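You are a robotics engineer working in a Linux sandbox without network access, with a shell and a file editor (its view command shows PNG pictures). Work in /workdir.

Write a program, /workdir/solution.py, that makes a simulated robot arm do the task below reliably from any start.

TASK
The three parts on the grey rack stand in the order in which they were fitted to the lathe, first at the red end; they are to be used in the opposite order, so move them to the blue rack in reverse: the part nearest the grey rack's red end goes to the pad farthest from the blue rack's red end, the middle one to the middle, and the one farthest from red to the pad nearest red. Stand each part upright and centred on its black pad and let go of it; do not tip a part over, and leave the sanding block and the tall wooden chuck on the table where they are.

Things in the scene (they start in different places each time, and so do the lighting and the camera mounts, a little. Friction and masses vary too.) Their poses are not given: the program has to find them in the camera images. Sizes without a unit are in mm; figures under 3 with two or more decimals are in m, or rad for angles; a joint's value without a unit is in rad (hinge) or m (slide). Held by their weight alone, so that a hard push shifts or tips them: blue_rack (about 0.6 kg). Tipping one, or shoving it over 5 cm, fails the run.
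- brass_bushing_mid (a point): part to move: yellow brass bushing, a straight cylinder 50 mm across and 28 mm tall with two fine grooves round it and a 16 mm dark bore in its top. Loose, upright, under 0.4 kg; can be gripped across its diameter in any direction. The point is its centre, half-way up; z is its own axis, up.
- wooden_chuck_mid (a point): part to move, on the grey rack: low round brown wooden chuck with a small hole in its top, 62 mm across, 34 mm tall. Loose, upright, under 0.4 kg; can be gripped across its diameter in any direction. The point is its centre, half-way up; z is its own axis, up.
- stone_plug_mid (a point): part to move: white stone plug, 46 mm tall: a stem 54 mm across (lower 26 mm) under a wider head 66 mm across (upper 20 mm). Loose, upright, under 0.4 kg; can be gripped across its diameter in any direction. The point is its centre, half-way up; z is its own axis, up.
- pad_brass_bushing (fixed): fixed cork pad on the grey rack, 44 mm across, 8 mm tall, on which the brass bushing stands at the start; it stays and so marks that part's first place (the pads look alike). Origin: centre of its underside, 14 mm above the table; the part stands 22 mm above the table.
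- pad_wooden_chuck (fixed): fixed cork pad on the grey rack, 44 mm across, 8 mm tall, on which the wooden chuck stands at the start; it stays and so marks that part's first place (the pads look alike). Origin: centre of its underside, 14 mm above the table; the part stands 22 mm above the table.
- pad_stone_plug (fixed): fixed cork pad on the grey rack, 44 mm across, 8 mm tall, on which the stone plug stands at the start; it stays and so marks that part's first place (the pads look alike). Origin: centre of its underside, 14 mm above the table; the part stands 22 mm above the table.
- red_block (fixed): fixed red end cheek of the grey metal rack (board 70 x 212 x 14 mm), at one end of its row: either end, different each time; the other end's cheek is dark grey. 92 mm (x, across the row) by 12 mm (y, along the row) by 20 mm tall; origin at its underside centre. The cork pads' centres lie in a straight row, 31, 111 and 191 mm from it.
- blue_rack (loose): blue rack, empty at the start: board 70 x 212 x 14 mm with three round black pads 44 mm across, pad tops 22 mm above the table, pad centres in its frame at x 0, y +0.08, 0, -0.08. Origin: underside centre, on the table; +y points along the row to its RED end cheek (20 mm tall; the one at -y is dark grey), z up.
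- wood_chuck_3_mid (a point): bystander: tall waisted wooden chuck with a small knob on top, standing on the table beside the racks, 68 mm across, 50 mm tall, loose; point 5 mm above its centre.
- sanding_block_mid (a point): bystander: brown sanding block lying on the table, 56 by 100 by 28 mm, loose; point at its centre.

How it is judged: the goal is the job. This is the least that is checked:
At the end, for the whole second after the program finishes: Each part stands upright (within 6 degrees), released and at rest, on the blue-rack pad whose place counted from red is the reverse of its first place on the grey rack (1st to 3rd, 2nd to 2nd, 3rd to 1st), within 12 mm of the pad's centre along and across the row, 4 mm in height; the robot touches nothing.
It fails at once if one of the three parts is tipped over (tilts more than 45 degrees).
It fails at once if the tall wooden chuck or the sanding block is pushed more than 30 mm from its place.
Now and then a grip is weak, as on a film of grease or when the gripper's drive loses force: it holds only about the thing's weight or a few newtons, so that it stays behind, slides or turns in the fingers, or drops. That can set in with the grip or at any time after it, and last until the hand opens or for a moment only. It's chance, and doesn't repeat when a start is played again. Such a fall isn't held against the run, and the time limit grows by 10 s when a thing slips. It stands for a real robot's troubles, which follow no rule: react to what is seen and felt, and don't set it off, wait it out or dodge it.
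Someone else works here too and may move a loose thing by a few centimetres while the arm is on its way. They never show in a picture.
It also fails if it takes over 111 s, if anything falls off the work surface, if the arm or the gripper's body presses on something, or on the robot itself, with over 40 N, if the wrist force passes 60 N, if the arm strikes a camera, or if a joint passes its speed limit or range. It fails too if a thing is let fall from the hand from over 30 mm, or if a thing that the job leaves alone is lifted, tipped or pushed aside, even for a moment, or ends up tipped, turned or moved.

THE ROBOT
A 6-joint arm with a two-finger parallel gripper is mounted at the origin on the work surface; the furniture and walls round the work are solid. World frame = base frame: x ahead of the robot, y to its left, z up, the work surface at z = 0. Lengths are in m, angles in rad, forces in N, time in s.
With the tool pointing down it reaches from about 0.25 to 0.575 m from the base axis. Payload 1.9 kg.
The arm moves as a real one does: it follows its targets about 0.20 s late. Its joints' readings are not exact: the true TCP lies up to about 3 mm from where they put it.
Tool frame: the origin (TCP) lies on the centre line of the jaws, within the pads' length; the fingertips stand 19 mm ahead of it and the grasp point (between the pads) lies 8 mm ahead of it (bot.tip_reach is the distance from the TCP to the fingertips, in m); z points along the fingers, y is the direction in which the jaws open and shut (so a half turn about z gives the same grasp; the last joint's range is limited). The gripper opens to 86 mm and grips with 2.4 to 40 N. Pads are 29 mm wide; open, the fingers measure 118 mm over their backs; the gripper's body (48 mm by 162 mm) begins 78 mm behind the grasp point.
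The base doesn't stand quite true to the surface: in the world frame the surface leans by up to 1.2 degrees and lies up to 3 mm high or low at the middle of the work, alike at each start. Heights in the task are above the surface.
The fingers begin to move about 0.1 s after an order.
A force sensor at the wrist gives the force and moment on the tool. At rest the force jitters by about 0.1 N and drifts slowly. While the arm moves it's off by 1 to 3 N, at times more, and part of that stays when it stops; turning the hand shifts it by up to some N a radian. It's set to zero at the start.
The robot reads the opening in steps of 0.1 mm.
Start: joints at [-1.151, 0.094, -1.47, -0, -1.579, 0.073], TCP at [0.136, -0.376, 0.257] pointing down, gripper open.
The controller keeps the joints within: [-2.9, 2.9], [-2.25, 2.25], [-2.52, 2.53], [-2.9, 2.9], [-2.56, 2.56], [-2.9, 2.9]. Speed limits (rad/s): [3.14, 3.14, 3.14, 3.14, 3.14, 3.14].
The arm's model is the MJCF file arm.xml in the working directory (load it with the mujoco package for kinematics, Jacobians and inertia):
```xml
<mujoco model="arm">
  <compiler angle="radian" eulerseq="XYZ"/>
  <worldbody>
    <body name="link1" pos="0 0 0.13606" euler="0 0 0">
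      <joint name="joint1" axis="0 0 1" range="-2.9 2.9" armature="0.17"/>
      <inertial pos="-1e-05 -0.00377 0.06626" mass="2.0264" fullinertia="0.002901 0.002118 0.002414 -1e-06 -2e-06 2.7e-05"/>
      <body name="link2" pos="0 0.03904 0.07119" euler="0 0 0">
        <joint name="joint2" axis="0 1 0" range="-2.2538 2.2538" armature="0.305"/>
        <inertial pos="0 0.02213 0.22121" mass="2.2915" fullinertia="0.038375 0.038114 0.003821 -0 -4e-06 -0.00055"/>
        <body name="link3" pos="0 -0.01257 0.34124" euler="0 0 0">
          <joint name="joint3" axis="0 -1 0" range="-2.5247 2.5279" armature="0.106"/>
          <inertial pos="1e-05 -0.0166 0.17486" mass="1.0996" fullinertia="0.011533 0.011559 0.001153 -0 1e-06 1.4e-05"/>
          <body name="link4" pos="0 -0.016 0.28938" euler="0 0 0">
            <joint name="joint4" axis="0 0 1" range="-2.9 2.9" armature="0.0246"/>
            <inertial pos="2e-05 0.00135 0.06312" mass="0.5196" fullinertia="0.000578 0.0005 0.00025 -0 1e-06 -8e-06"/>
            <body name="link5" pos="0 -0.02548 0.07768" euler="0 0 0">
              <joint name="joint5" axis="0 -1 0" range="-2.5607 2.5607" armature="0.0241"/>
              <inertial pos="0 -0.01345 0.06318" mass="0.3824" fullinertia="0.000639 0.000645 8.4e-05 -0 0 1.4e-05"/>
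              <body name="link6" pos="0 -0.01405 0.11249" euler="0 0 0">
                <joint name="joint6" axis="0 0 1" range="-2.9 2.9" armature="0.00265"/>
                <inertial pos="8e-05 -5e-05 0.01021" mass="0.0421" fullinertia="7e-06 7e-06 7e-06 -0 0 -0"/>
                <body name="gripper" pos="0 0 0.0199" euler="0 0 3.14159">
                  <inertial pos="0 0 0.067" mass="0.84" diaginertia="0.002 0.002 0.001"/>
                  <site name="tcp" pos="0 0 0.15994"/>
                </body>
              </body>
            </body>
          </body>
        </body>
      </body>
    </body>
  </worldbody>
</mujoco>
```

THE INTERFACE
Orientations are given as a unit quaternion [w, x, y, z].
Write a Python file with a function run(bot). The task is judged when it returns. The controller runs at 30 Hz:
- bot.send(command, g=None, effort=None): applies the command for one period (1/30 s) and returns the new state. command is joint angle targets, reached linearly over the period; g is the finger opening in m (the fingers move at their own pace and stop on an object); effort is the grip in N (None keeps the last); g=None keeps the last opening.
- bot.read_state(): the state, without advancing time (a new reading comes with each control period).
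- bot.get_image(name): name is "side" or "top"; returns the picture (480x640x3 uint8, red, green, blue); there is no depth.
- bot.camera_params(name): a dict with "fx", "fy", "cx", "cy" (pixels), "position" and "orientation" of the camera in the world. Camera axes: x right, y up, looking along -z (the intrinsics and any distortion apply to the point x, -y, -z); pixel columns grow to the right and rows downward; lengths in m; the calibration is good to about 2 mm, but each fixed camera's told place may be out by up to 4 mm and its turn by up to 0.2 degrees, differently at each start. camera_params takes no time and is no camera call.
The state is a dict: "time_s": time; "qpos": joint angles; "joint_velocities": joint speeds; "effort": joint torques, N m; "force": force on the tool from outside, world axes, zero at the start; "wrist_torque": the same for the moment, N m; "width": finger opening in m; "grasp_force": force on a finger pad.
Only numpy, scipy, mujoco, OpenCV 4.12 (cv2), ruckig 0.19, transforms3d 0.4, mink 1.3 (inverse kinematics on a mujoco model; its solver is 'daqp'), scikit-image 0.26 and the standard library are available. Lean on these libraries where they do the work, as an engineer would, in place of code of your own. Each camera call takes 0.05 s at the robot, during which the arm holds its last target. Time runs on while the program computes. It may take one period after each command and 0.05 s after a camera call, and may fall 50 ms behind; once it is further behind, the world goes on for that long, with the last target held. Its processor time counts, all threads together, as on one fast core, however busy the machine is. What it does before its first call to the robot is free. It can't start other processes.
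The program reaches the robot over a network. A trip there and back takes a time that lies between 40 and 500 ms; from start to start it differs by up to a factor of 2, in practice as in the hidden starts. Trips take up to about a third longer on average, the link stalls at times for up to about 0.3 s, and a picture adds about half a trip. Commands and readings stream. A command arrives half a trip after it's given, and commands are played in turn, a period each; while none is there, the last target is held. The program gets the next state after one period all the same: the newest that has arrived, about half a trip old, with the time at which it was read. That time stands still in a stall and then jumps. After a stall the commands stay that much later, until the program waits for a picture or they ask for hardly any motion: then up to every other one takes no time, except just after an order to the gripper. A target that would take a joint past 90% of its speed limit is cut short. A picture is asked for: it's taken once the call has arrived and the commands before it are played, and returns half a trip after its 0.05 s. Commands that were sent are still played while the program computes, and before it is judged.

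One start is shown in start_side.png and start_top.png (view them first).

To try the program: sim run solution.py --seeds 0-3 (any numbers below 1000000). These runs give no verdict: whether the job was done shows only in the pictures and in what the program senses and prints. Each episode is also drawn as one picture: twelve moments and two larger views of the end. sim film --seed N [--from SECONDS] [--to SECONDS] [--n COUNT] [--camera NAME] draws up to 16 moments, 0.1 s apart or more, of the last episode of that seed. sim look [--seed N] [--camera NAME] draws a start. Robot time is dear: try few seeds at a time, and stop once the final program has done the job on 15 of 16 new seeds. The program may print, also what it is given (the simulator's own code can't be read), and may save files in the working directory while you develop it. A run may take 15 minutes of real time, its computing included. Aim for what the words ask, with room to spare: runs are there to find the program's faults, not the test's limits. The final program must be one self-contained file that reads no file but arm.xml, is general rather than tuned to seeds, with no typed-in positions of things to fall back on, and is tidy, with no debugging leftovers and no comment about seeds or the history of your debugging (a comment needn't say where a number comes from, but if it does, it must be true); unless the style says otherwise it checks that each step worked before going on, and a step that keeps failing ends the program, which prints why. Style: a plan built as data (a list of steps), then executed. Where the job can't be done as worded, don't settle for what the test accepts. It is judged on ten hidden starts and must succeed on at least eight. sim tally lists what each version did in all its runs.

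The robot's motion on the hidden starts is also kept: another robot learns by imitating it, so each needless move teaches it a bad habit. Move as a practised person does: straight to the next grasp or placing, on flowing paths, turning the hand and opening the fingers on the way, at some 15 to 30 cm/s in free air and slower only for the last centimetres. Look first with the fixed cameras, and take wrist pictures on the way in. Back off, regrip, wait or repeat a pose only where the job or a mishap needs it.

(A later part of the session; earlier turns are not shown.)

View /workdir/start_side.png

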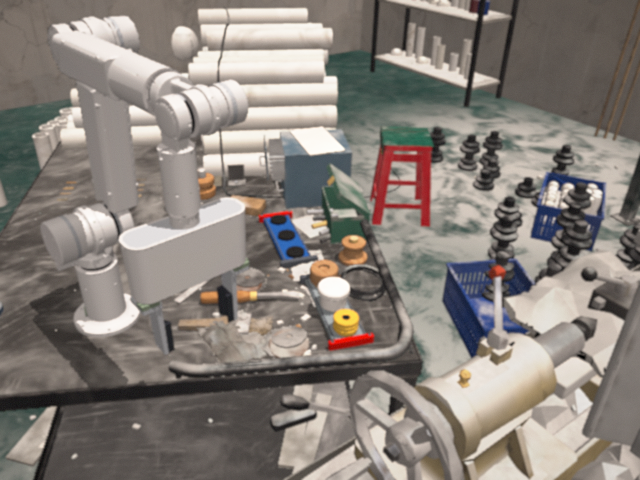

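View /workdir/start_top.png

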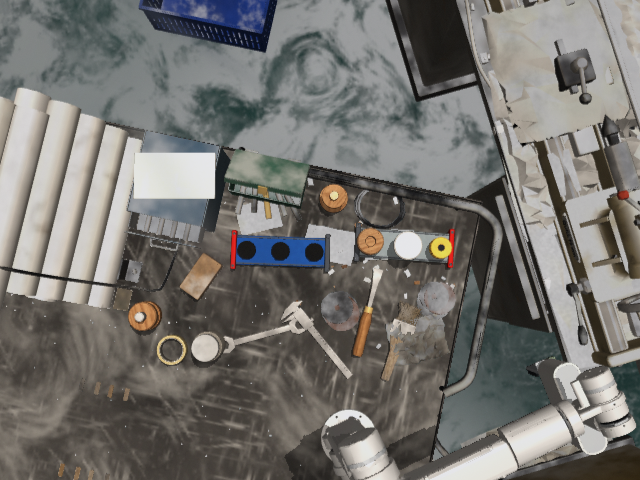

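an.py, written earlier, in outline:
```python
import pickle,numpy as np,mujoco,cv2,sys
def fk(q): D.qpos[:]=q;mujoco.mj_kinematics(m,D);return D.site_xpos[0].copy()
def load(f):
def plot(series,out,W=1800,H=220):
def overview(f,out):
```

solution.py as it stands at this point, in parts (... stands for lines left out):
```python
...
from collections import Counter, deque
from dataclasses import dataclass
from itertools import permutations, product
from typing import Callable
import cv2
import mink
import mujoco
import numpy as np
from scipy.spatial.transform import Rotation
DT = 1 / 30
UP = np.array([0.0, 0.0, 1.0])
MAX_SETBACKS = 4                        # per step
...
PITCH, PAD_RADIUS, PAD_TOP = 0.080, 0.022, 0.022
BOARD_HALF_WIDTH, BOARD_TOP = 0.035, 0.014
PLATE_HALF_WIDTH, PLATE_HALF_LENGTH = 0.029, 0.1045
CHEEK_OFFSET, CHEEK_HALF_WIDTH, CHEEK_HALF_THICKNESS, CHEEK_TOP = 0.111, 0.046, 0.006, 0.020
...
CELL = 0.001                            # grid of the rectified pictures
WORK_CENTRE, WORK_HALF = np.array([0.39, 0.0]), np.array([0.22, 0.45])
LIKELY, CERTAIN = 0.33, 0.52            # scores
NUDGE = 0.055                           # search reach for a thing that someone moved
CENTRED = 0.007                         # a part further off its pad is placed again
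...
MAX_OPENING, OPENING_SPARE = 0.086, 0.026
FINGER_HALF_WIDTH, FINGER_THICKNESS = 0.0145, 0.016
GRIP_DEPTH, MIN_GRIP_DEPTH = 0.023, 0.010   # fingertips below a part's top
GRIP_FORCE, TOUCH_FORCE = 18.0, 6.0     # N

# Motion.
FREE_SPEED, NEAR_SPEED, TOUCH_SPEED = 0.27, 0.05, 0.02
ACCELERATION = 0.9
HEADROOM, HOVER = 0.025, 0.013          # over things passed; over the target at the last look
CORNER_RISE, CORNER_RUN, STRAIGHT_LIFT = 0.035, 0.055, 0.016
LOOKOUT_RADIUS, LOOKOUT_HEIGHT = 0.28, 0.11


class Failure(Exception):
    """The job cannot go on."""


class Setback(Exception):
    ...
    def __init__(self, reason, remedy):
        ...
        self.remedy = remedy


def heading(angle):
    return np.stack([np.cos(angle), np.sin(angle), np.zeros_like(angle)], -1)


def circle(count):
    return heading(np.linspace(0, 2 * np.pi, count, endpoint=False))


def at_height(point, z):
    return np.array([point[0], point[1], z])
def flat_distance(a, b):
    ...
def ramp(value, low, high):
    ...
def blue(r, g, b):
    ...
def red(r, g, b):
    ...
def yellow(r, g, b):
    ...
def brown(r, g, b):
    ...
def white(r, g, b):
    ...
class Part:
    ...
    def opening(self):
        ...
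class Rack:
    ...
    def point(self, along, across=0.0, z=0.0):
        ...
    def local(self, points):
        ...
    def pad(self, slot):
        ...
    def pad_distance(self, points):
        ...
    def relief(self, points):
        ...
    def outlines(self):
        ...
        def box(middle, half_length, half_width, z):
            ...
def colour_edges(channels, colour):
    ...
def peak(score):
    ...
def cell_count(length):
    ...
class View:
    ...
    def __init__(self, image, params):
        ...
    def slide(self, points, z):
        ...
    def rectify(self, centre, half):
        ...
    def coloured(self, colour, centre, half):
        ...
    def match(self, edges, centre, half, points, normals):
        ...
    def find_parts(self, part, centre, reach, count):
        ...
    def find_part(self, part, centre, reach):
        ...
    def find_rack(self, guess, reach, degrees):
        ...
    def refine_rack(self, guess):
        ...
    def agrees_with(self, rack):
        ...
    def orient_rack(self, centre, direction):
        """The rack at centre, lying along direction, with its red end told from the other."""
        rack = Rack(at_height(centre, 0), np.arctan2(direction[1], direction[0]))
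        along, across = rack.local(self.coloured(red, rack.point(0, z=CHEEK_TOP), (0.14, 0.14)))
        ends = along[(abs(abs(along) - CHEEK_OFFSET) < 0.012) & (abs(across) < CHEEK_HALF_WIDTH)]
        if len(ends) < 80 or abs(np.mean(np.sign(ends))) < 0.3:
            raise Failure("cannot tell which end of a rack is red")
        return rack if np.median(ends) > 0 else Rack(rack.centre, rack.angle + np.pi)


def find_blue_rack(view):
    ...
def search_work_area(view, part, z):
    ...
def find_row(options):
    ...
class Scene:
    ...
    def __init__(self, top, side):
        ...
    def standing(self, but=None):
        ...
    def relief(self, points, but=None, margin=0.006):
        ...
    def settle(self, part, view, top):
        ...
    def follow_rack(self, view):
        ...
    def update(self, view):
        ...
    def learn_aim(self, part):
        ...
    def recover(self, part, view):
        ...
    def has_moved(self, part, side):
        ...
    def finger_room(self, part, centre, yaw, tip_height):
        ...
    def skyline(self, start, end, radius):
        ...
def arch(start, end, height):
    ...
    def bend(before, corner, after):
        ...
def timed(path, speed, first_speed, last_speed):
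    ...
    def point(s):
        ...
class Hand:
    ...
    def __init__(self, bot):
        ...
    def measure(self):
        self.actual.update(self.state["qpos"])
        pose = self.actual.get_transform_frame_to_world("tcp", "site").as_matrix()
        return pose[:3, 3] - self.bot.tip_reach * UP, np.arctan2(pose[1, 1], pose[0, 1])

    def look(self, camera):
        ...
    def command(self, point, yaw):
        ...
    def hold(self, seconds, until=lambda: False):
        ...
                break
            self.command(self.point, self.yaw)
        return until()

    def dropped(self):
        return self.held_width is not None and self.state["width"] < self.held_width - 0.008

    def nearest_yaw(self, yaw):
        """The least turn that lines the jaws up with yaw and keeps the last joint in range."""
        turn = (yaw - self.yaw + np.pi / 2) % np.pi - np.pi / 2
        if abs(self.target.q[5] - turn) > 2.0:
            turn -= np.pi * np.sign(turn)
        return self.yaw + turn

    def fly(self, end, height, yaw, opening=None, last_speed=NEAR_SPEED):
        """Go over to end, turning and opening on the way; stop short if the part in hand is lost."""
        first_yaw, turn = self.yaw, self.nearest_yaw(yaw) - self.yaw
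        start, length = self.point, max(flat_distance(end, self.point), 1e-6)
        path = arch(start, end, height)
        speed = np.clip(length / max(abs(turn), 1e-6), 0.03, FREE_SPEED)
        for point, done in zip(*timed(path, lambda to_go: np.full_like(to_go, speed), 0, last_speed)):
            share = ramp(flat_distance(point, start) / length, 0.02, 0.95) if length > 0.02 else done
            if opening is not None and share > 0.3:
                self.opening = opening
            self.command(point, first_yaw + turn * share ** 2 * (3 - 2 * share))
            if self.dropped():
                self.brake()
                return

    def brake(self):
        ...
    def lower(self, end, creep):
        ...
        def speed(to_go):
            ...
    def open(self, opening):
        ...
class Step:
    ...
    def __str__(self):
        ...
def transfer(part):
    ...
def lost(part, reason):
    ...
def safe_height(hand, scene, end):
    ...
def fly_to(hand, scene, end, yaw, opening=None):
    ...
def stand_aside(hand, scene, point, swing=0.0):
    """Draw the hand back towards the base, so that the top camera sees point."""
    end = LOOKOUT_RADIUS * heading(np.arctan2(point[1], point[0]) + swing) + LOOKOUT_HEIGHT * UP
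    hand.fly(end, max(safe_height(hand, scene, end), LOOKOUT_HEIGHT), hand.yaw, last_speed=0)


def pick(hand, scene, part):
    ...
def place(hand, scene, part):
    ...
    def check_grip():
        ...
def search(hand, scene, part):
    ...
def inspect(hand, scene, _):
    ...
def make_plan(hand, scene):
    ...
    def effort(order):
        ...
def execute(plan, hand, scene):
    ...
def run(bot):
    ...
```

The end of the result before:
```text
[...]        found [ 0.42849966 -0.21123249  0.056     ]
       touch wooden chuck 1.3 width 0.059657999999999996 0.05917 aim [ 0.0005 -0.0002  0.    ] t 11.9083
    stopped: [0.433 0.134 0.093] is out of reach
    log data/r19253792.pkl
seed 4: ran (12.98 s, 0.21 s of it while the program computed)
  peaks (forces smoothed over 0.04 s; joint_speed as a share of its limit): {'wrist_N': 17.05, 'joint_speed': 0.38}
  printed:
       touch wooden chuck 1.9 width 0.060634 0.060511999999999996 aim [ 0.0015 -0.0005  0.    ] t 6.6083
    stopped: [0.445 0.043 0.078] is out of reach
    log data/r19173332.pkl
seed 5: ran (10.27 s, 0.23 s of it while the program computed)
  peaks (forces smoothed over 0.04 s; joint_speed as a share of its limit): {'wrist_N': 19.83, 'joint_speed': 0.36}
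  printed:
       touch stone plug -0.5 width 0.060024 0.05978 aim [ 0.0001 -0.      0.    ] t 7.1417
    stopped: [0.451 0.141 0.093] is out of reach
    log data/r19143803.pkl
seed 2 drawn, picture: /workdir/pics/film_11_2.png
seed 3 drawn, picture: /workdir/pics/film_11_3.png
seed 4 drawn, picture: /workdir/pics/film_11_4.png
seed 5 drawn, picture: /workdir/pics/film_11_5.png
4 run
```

```bash
cd /workdir; python - <<'E'
from an import *
np.set_printoptions(precision=2,suppress=True,linewidth=200)
L,I,C,P=load('data/r19173332.pkl')
for k in range(0,len(L),10): print(k,L[k][0],C[k])
print(L[-1][0])
overview('data/r19253792.pkl','o.png');sheet('data/r19253792.pkl','s.png')
E
```

View /workdir/o.png

View /workdir/s.png

```text
0 [-1.15  0.09 -1.48  0.   -1.57  0.08] [ 137.53 -373.67  254.23]
10 [-1.02  0.   -1.62  0.   -1.52  0.22] [ 168.15 -327.55  238.91]
20 [-0.78 -0.09 -1.77  0.   -1.46  0.53] [ 216.08 -255.35  214.94]
30 [-0.52 -0.12 -1.86 -0.   -1.4   0.92] [ 264.01 -183.15  190.96]
40 [-0.25 -0.08 -1.89 -0.   -1.33  1.32] [ 311.95 -110.95  166.99]
50 [-0.03  0.03 -1.85 -0.   -1.26  1.66] [359.88 -38.75 143.01]
60 [ 0.15  0.19 -1.74 -0.   -1.21  1.89] [407.76  33.37 118.71]
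70 [ 0.22  0.3  -1.7  -0.   -1.14  1.96] [429.88  66.69  86.36]
80 [ 0.22  0.32 -1.73 -0.   -1.09  1.96] [429.88  66.69  69.97]
90 [ 0.22  0.35 -1.75 -0.   -1.05  1.96] [429.88  66.69  53.64]
100 [ 0.22  0.33 -1.73 -0.   -1.08  1.96] [429.88  66.69  64.39]
110 [ 0.11  0.29 -1.72 -0.   -1.13  1.85] [431.14  19.31  84.91]
120 [-0.09  0.31 -1.69  0.   -1.14  1.63] [433.53 -70.39  85.  ]
130 [-0.29  0.38 -1.6   0.   -1.16  1.43] [ 435.91 -160.09   84.93]
140 [-0.39  0.46 -1.55 -0.   -1.13  1.34] [ 437.2  -208.68   65.  ]
150 [-0.39  0.47 -1.56 -0.   -1.1   1.34] [ 437.2  -208.68   53.12]
160 [-0.39  0.48 -1.57 -0.   -1.09  1.34] [ 437.2  -208.68   46.64]
170 [-0.39  0.45 -1.54 -0.   -1.15  1.34] [ 437.2  -208.68   71.83]
180 [-0.33  0.37 -1.52  0.   -1.25  1.4 ] [ 437.34 -178.49  117.65]
190 [-0.14  0.3  -1.61  0.   -1.23  1.59] [437.74 -89.16 120.  ]
200 [ 0.07  0.27 -1.64 -0.   -1.23  1.8 ] [438.13   0.56 120.  ]
210 [ 0.27  0.3  -1.61 -0.   -1.23  2.  ] [438.53  90.28 120.  ]
220 [ 0.39  0.36 -1.58 -0.   -1.2   2.12] [438.79 147.7  102.17]
230 [ 0.39  0.38 -1.61 -0.   -1.16  2.13] [438.79 147.87  85.24]
240 [ 0.39  0.4  -1.63 -0.   -1.12  2.13] [438.79 147.87  68.85]
250 [ 0.39  0.4  -1.63 -0.   -1.11  2.13] [438.79 147.87  64.  ]
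260 [ 0.38  0.37 -1.61 -0.   -1.16  2.12] [439.02 144.    87.82]
270 [ 0.32  0.35 -1.62  0.   -1.18  2.15] [440.66 116.12  96.02]
280 [ 0.26  0.33 -1.63  0.   -1.18  2.37] [442.39  86.72  97.  ]
290 [ 0.19  0.32 -1.64  0.   -1.17  2.72] [444.12  57.29  97.  ]
[ 0.17  0.32 -1.65  0.   -1.17  2.89]
```

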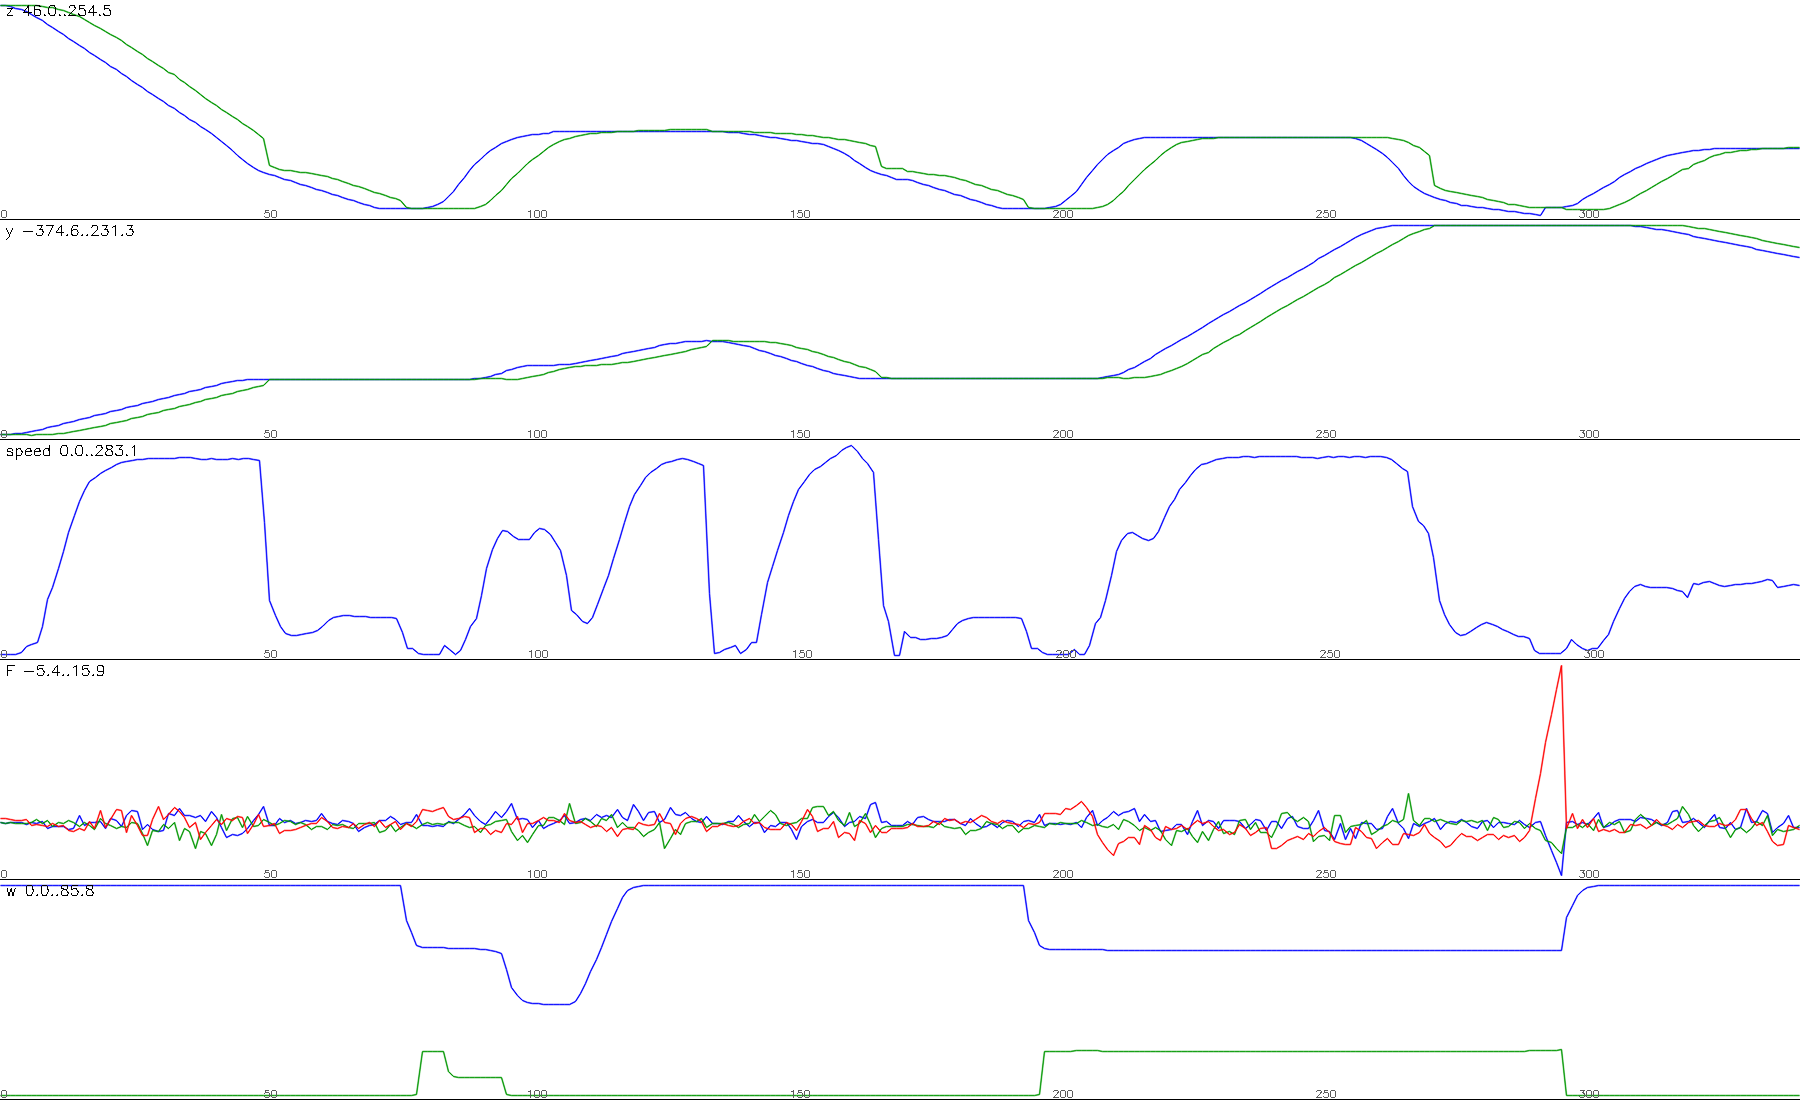

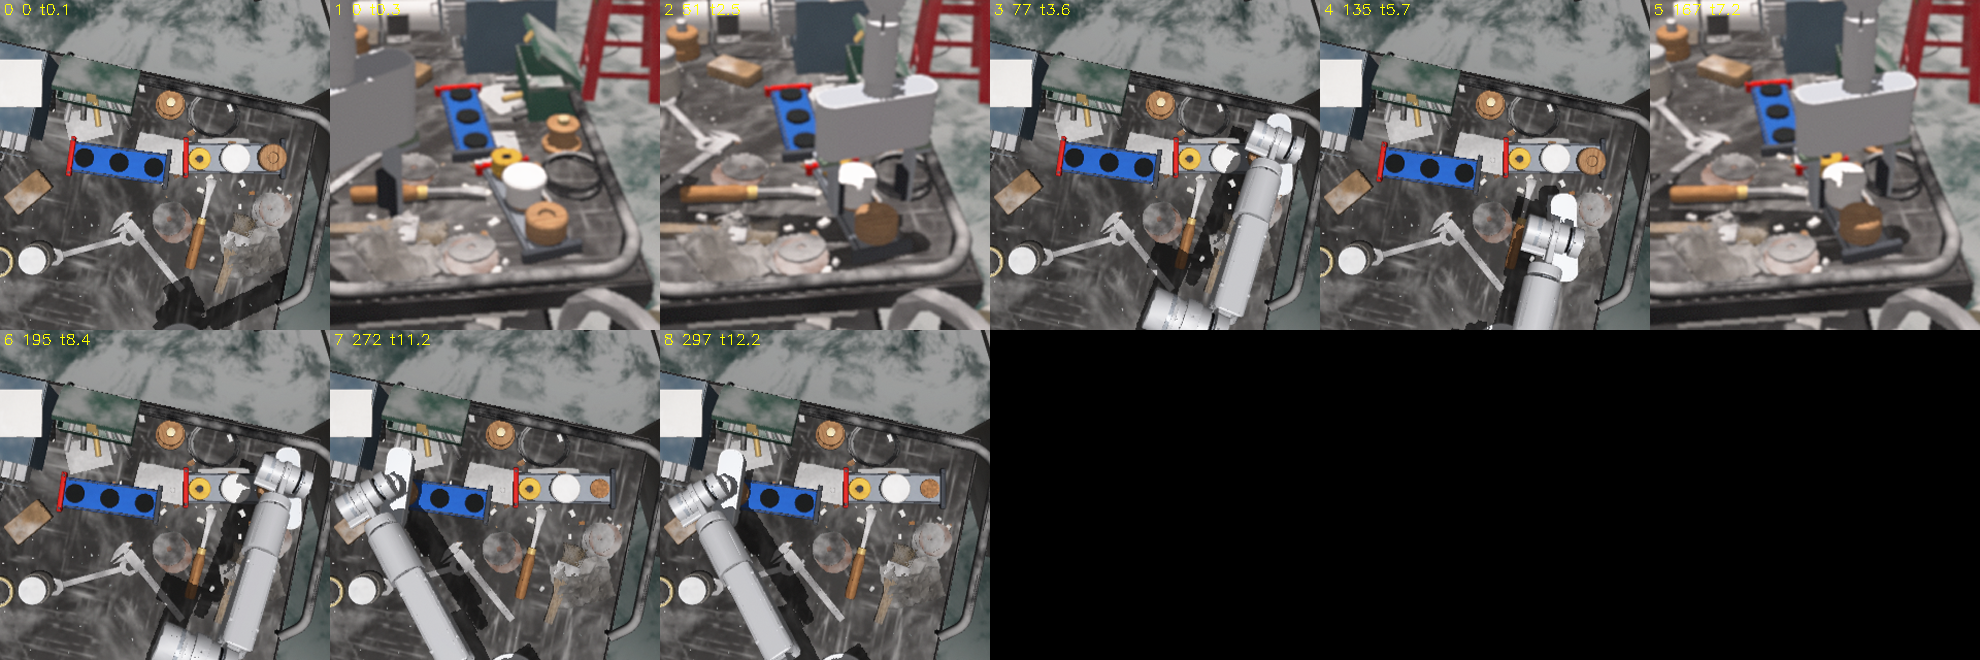

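```bash
cd /workdir; cat > ed.py <<'E'
s=open('solution.py').read()
def rep(a,b):
    global s
    assert s.count(a)==1,a
    s=s.replace(a,b)
    open('solution.py','w').write(s)
E
python - <<'E'
from ed import *
rep('''    def nearest_yaw(self, yaw):
        """The least turn that lines the jaws up with yaw and keeps the last joint in range."""
        turn = (yaw - self.yaw + np.pi / 2) % np.pi - np.pi / 2
        if abs(self.target.q[5] - turn) > 2.0:
            turn -= np.pi * np.sign(turn)
        return self.yaw + turn
''','''    def least_turn(self, end, yaw):
        """The least turn that lines the jaws up with yaw at end and keeps the last joint in range."""
        turn = (yaw - self.yaw + np.pi / 2) % np.pi - np.pi / 2
        wrist = self.target.q[5] + bearing(end) - bearing(self.point) - turn
        return turn if abs(wrist) < WRIST_RANGE else turn + np.pi * np.sign(wrist)
''')
rep("self.nearest_yaw(yaw) - self.yaw","self.least_turn(end, yaw)")
rep("def circle(count)","def bearing(vector):\n    return np.arctan2(vector[1], vector[0])\n\n\ndef circle(count)")
rep("np.arctan2(direction[1], direction[0])","bearing(direction)")
rep("np.arctan2(point[1], point[0])","bearing(point)")
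rep("np.arctan2(pose[1, 1], pose[0, 1])","bearing(pose[:, 1])")
rep("LOOKOUT_RADIUS, LOOKOUT_HEIGHT =","WRIST_RANGE = 2.8                       # rad\nLOOKOUT_RADIUS, LOOKOUT_HEIGHT =")
E
cat solution.py logw.py > test.py; sim run test.py --seeds 2-5
```

```text
seed 2: ran (23.08 s, 0.55 s of it while the program computed)
  peaks (forces smoothed over 0.04 s; joint_speed as a share of its limit): {'wrist_N': 26.32, 'joint_speed': 0.39}; upsets: ['blue_rack was moved 19 mm at 2.4 s']
  printed:
    the blue rack has moved by 19 mm
       touch brass bushing 1.8 width 0.049654 0.049654 aim [-0.002   0.0006 -0.    ] t 7.0667
       touch stone plug 2.0 width 0.060634 0.060511999999999996 aim [-0.0015  0.0005 -0.    ] t 13.2083
       touch wooden chuck 1.7 width 0.059902 0.059902 aim [-0.0006  0.0004 -0.    ] t 19.575
    the brass bushing stands on pad 3 from red, 1.3 mm off centre
    the wooden chuck stands on pad 1 from red, 1.9 mm off centre
    the stone plug stands on pad 2 from red, 1.3 mm off centre
    done
    log data/r19987087.pkl
seed 3: ran (22.51 s, 0.57 s of it while the program computed)
  peaks (forces smoothed over 0.04 s; joint_speed as a share of its limit): {'wrist_N': 22.34, 'joint_speed': 0.32}; upsets: ['blue_rack was moved 25 mm at 4.7 s']
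  printed:
    the blue rack has moved by 25 mm
    6.2 s, place wooden chuck: the pad has been moved
       touch wooden chuck -1.0 width 0.060146 0.060146 aim [ 0.0005 -0.0002  0.    ] t 8.25
       touch brass bushing -0.1 width 0.049654 0.049654 aim [-0.     -0.0001  0.    ] t 13.625
       touch stone plug -0.2 width 0.062952 0.06283 aim [-0.0007 -0.      0.    ] t 19.35
    the brass bushing stands on pad 3 from red, 2.0 mm off centre
    the wooden chuck stands on pad 1 from red, 3.1 mm off centre
    the stone plug stands on pad 2 from red, 2.5 mm off centre
    done
    log data/r19948246.pkl
seed 4: ran (21.76 s, 0.29 s of it while the program computed)
  peaks (forces smoothed over 0.04 s; joint_speed as a share of its limit): {'wrist_N': 18.32, 'joint_speed': 0.38}
  printed:
       touch wooden chuck 1.9 width 0.060511999999999996 0.060511999999999996 aim [ 0.0015 -0.0005  0.    ] t 6.6083
       touch stone plug 2.2 width 0.063806 0.063562 aim [ 0.0074 -0.0014  0.    ] t 12.5417
       touch brass bushing 1.6 width 0.049654 0.049654 aim [ 0.0087 -0.0016  0.    ] t 18.4917
    the brass bushing stands on pad 1 from red, 4.4 mm off centre
    the wooden chuck stands on pad 3 from red, 6.7 mm off centre
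    the stone plug stands on pad 2 from red, 3.7 mm off centre
    done
    log data/r19974645.pkl
seed 5: ran (21.64 s, 0.29 s of it while the program computed)
  peaks (forces smoothed over 0.04 s; joint_speed as a share of its limit): {'wrist_N': 22.09, 'joint_speed': 0.36}
  printed:
       touch stone plug -0.5 width 0.060024 0.05978 aim [ 0.0001 -0.      0.    ] t 7.1
       touch wooden chuck 0.2 width 0.060511999999999996 0.060511999999999996 aim [ 0.0016 -0.0003  0.    ] t 12.4333
       touch brass bushing -0.3 width 0.049654 0.049654 aim [ 0.0015 -0.0003  0.    ] t 18.2917
    the brass bushing stands on pad 2 from red, 2.7 mm off centre
    the wooden chuck stands on pad 3 from red, 2.8 mm off centre
    the stone plug stands on pad 1 from red, 3.6 mm off centre
    done
    log data/r19968294.pkl
seed 2 drawn, picture: /workdir/pics/film_15_2.png
seed 3 drawn, picture: /workdir/pics/film_15_3.png
seed 4 drawn, picture: /workdir/pics/film_15_4.png
seed 5 drawn, picture: /workdir/pics/film_15_5.png
4 run
```

```bash
cd /workdir; python an.py data/r19974645.pkl
```

View /workdir/o.png

View /workdir/s.png

View /workdir/pics/film_15_3.png

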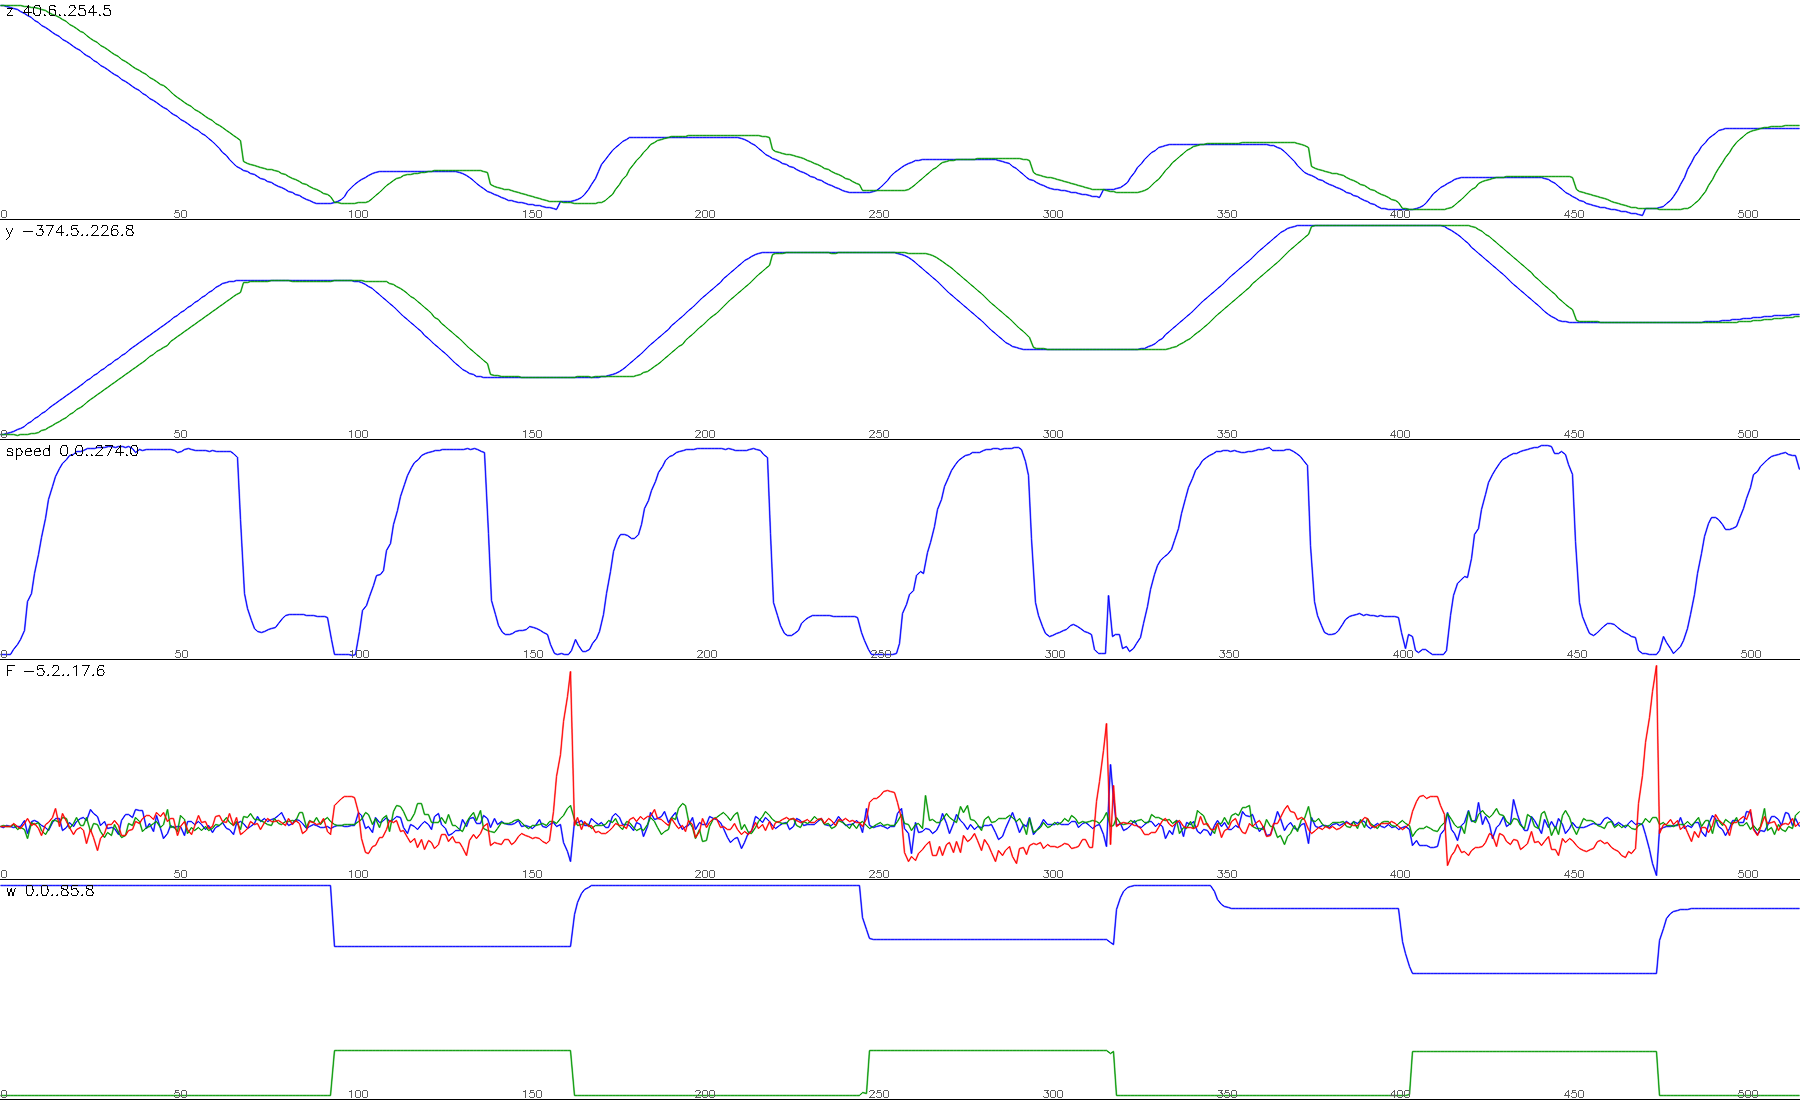

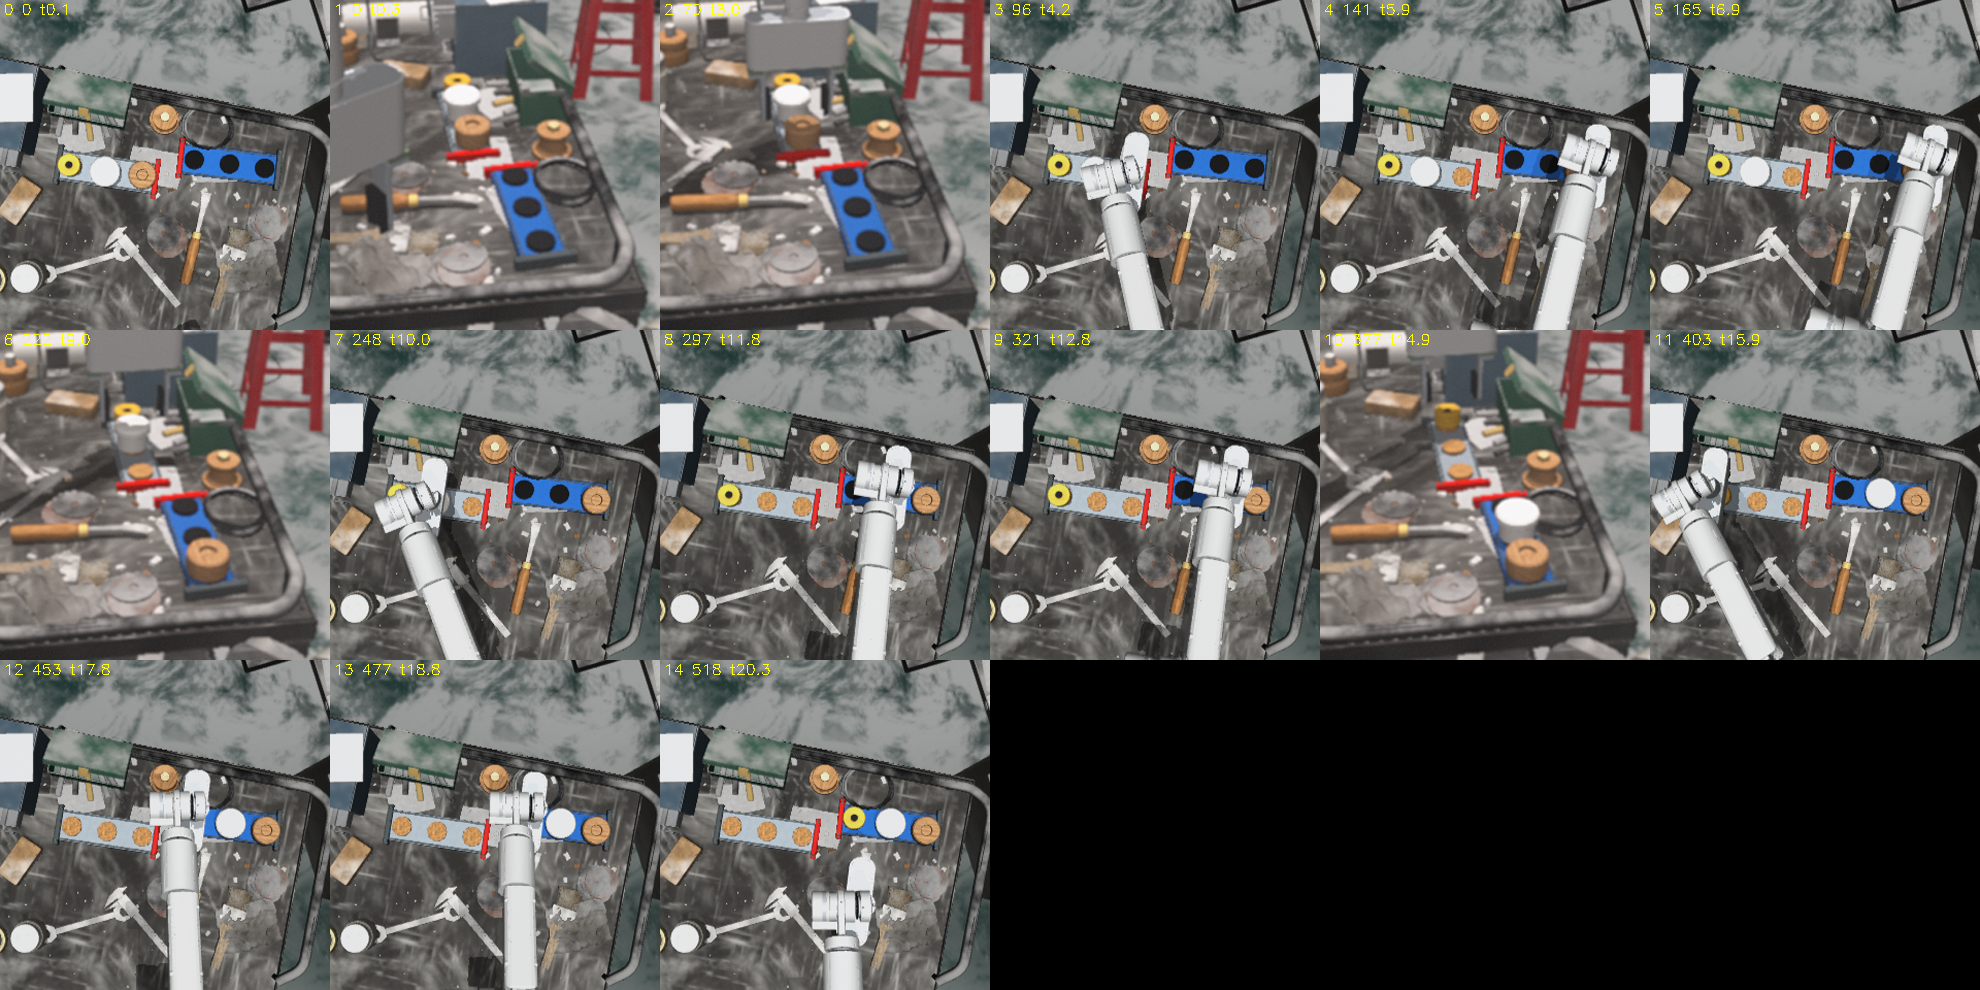

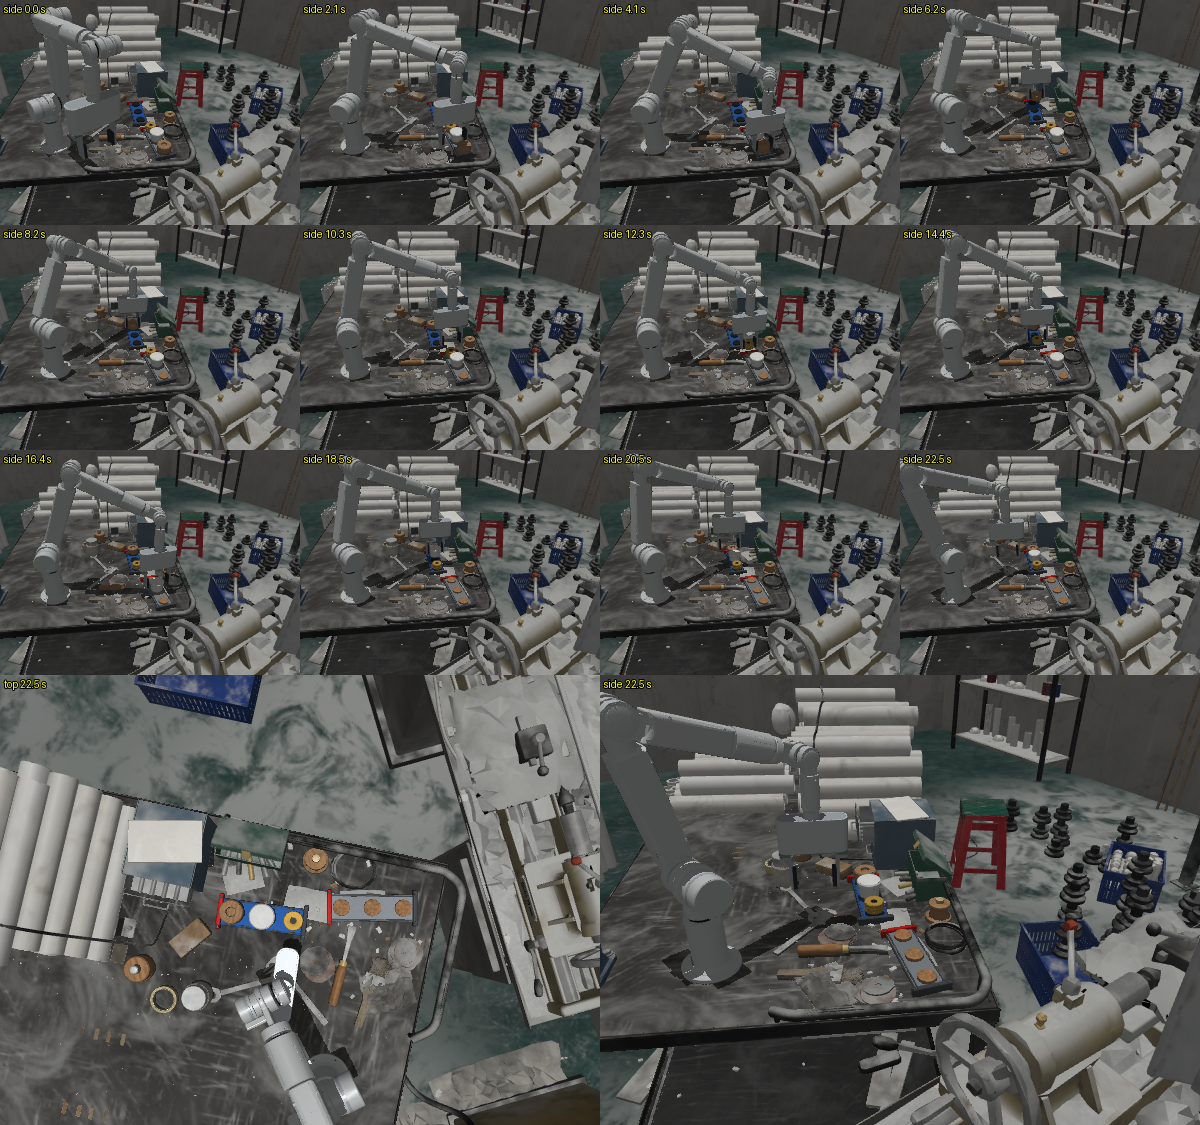

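```bash
cd /workdir; cat > t5.py <<'E'
from solution import *
from an import load,fk
import sys
np.set_printoptions(precision=1,suppress=True,linewidth=200)
for f in sys.argv[1:]:
    L,I,C,P=load(f);V=[View(i[2],i[3]) for i in I]
    S=Scene(V[0],V[1]);print(f,'aim',S.aim*1e3,'grey',round(np.degrees(S.grey.angle)),'blue',round(np.degrees(S.blue.angle)),[round(V[0].find_part(p,p.top,.005)[0],2) for p in S.parts],[round(V[1].find_part(p,p.top,.025)[0],2) for p in S.parts])
    tops=[v for v,i in zip(V,I) if i[0]=='top']
    for v in tops[:-1]: S.follow_rack(v)
    s,r=V[-1].refine_rack(S.blue);print('  refine',round(s,2),[(r.pad(k)-S.blue.pad(k))[:2]*1e3 for k in range(3)])
    for p in S.parts:
        c=S.blue.pad(p.slot)+p.height*UP;s,q=V[-1].find_part(p,c,.03);print('   ',p.name,p.slot,round(s,2),(q-c)[:2]*1e3)
E
python t5.py data/r19987087.pkl data/r19948246.pkl data/r19974645.pkl data/r19968294.pkl
```

```text
data/r19987087.pkl aim [-2.   0.6 -0. ] grey 259 blue 80 [0.83, 0.85, 0.81] [0.76, 0.56, 0.56]
the blue rack has moved by 19 mm
  refine 0.2 [array([0. , 0.9]), array([0. , 0.9]), array([0. , 0.9])]
    brass bushing 2 0.71 [-0.3  1.3]
    wooden chuck 0 0.81 [0.9 1.7]
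    stone plug 1 0.87 [-0.6  1.2]
data/r19948246.pkl aim [ 0.5 -0.2  0. ] grey 90 blue 81 [0.76, 0.76, 0.76] [0.48, 0.67, 0.59]
the blue rack has moved by 25 mm
  refine 0.25 [array([-0.7, -0. ]), array([-0. , -0.1]), array([ 0.7, -0.2])]
    brass bushing 2 0.56 [ 0.3 -2.2]
    wooden chuck 0 0.76 [ 0. -3.]
    stone plug 1 0.83 [-1.2 -2.4]
data/r19974645.pkl aim [ 1.5 -0.5  0. ] grey 260 blue 81 [0.86, 0.83, 0.73] [0.43, 0.68, 0.53]
  refine 0.27 [array([-1. ,  0.1]), array([-1. ,  0.1]), array([-1. ,  0.1])]
    brass bushing 0 0.81 [2.7 2.5]
    wooden chuck 2 0.8 [-6.4  4.1]
    stone plug 1 0.88 [-0.7  3.7]
data/r19968294.pkl aim [ 0.1 -0.   0. ] grey 83 blue 79 [0.89, 0.86, 0.84] [0.56, 0.58, 0.53]
  refine 0.19 [array([ 0.1, -0.3]), array([ 0.1, -0.3]), array([ 0.1, -0.3])]
    brass bushing 1 0.82 [-0.2 -2.7]
    wooden chuck 2 0.76 [-0.4 -2.8]
    stone plug 0 0.78 [-2.2 -2.8]
```

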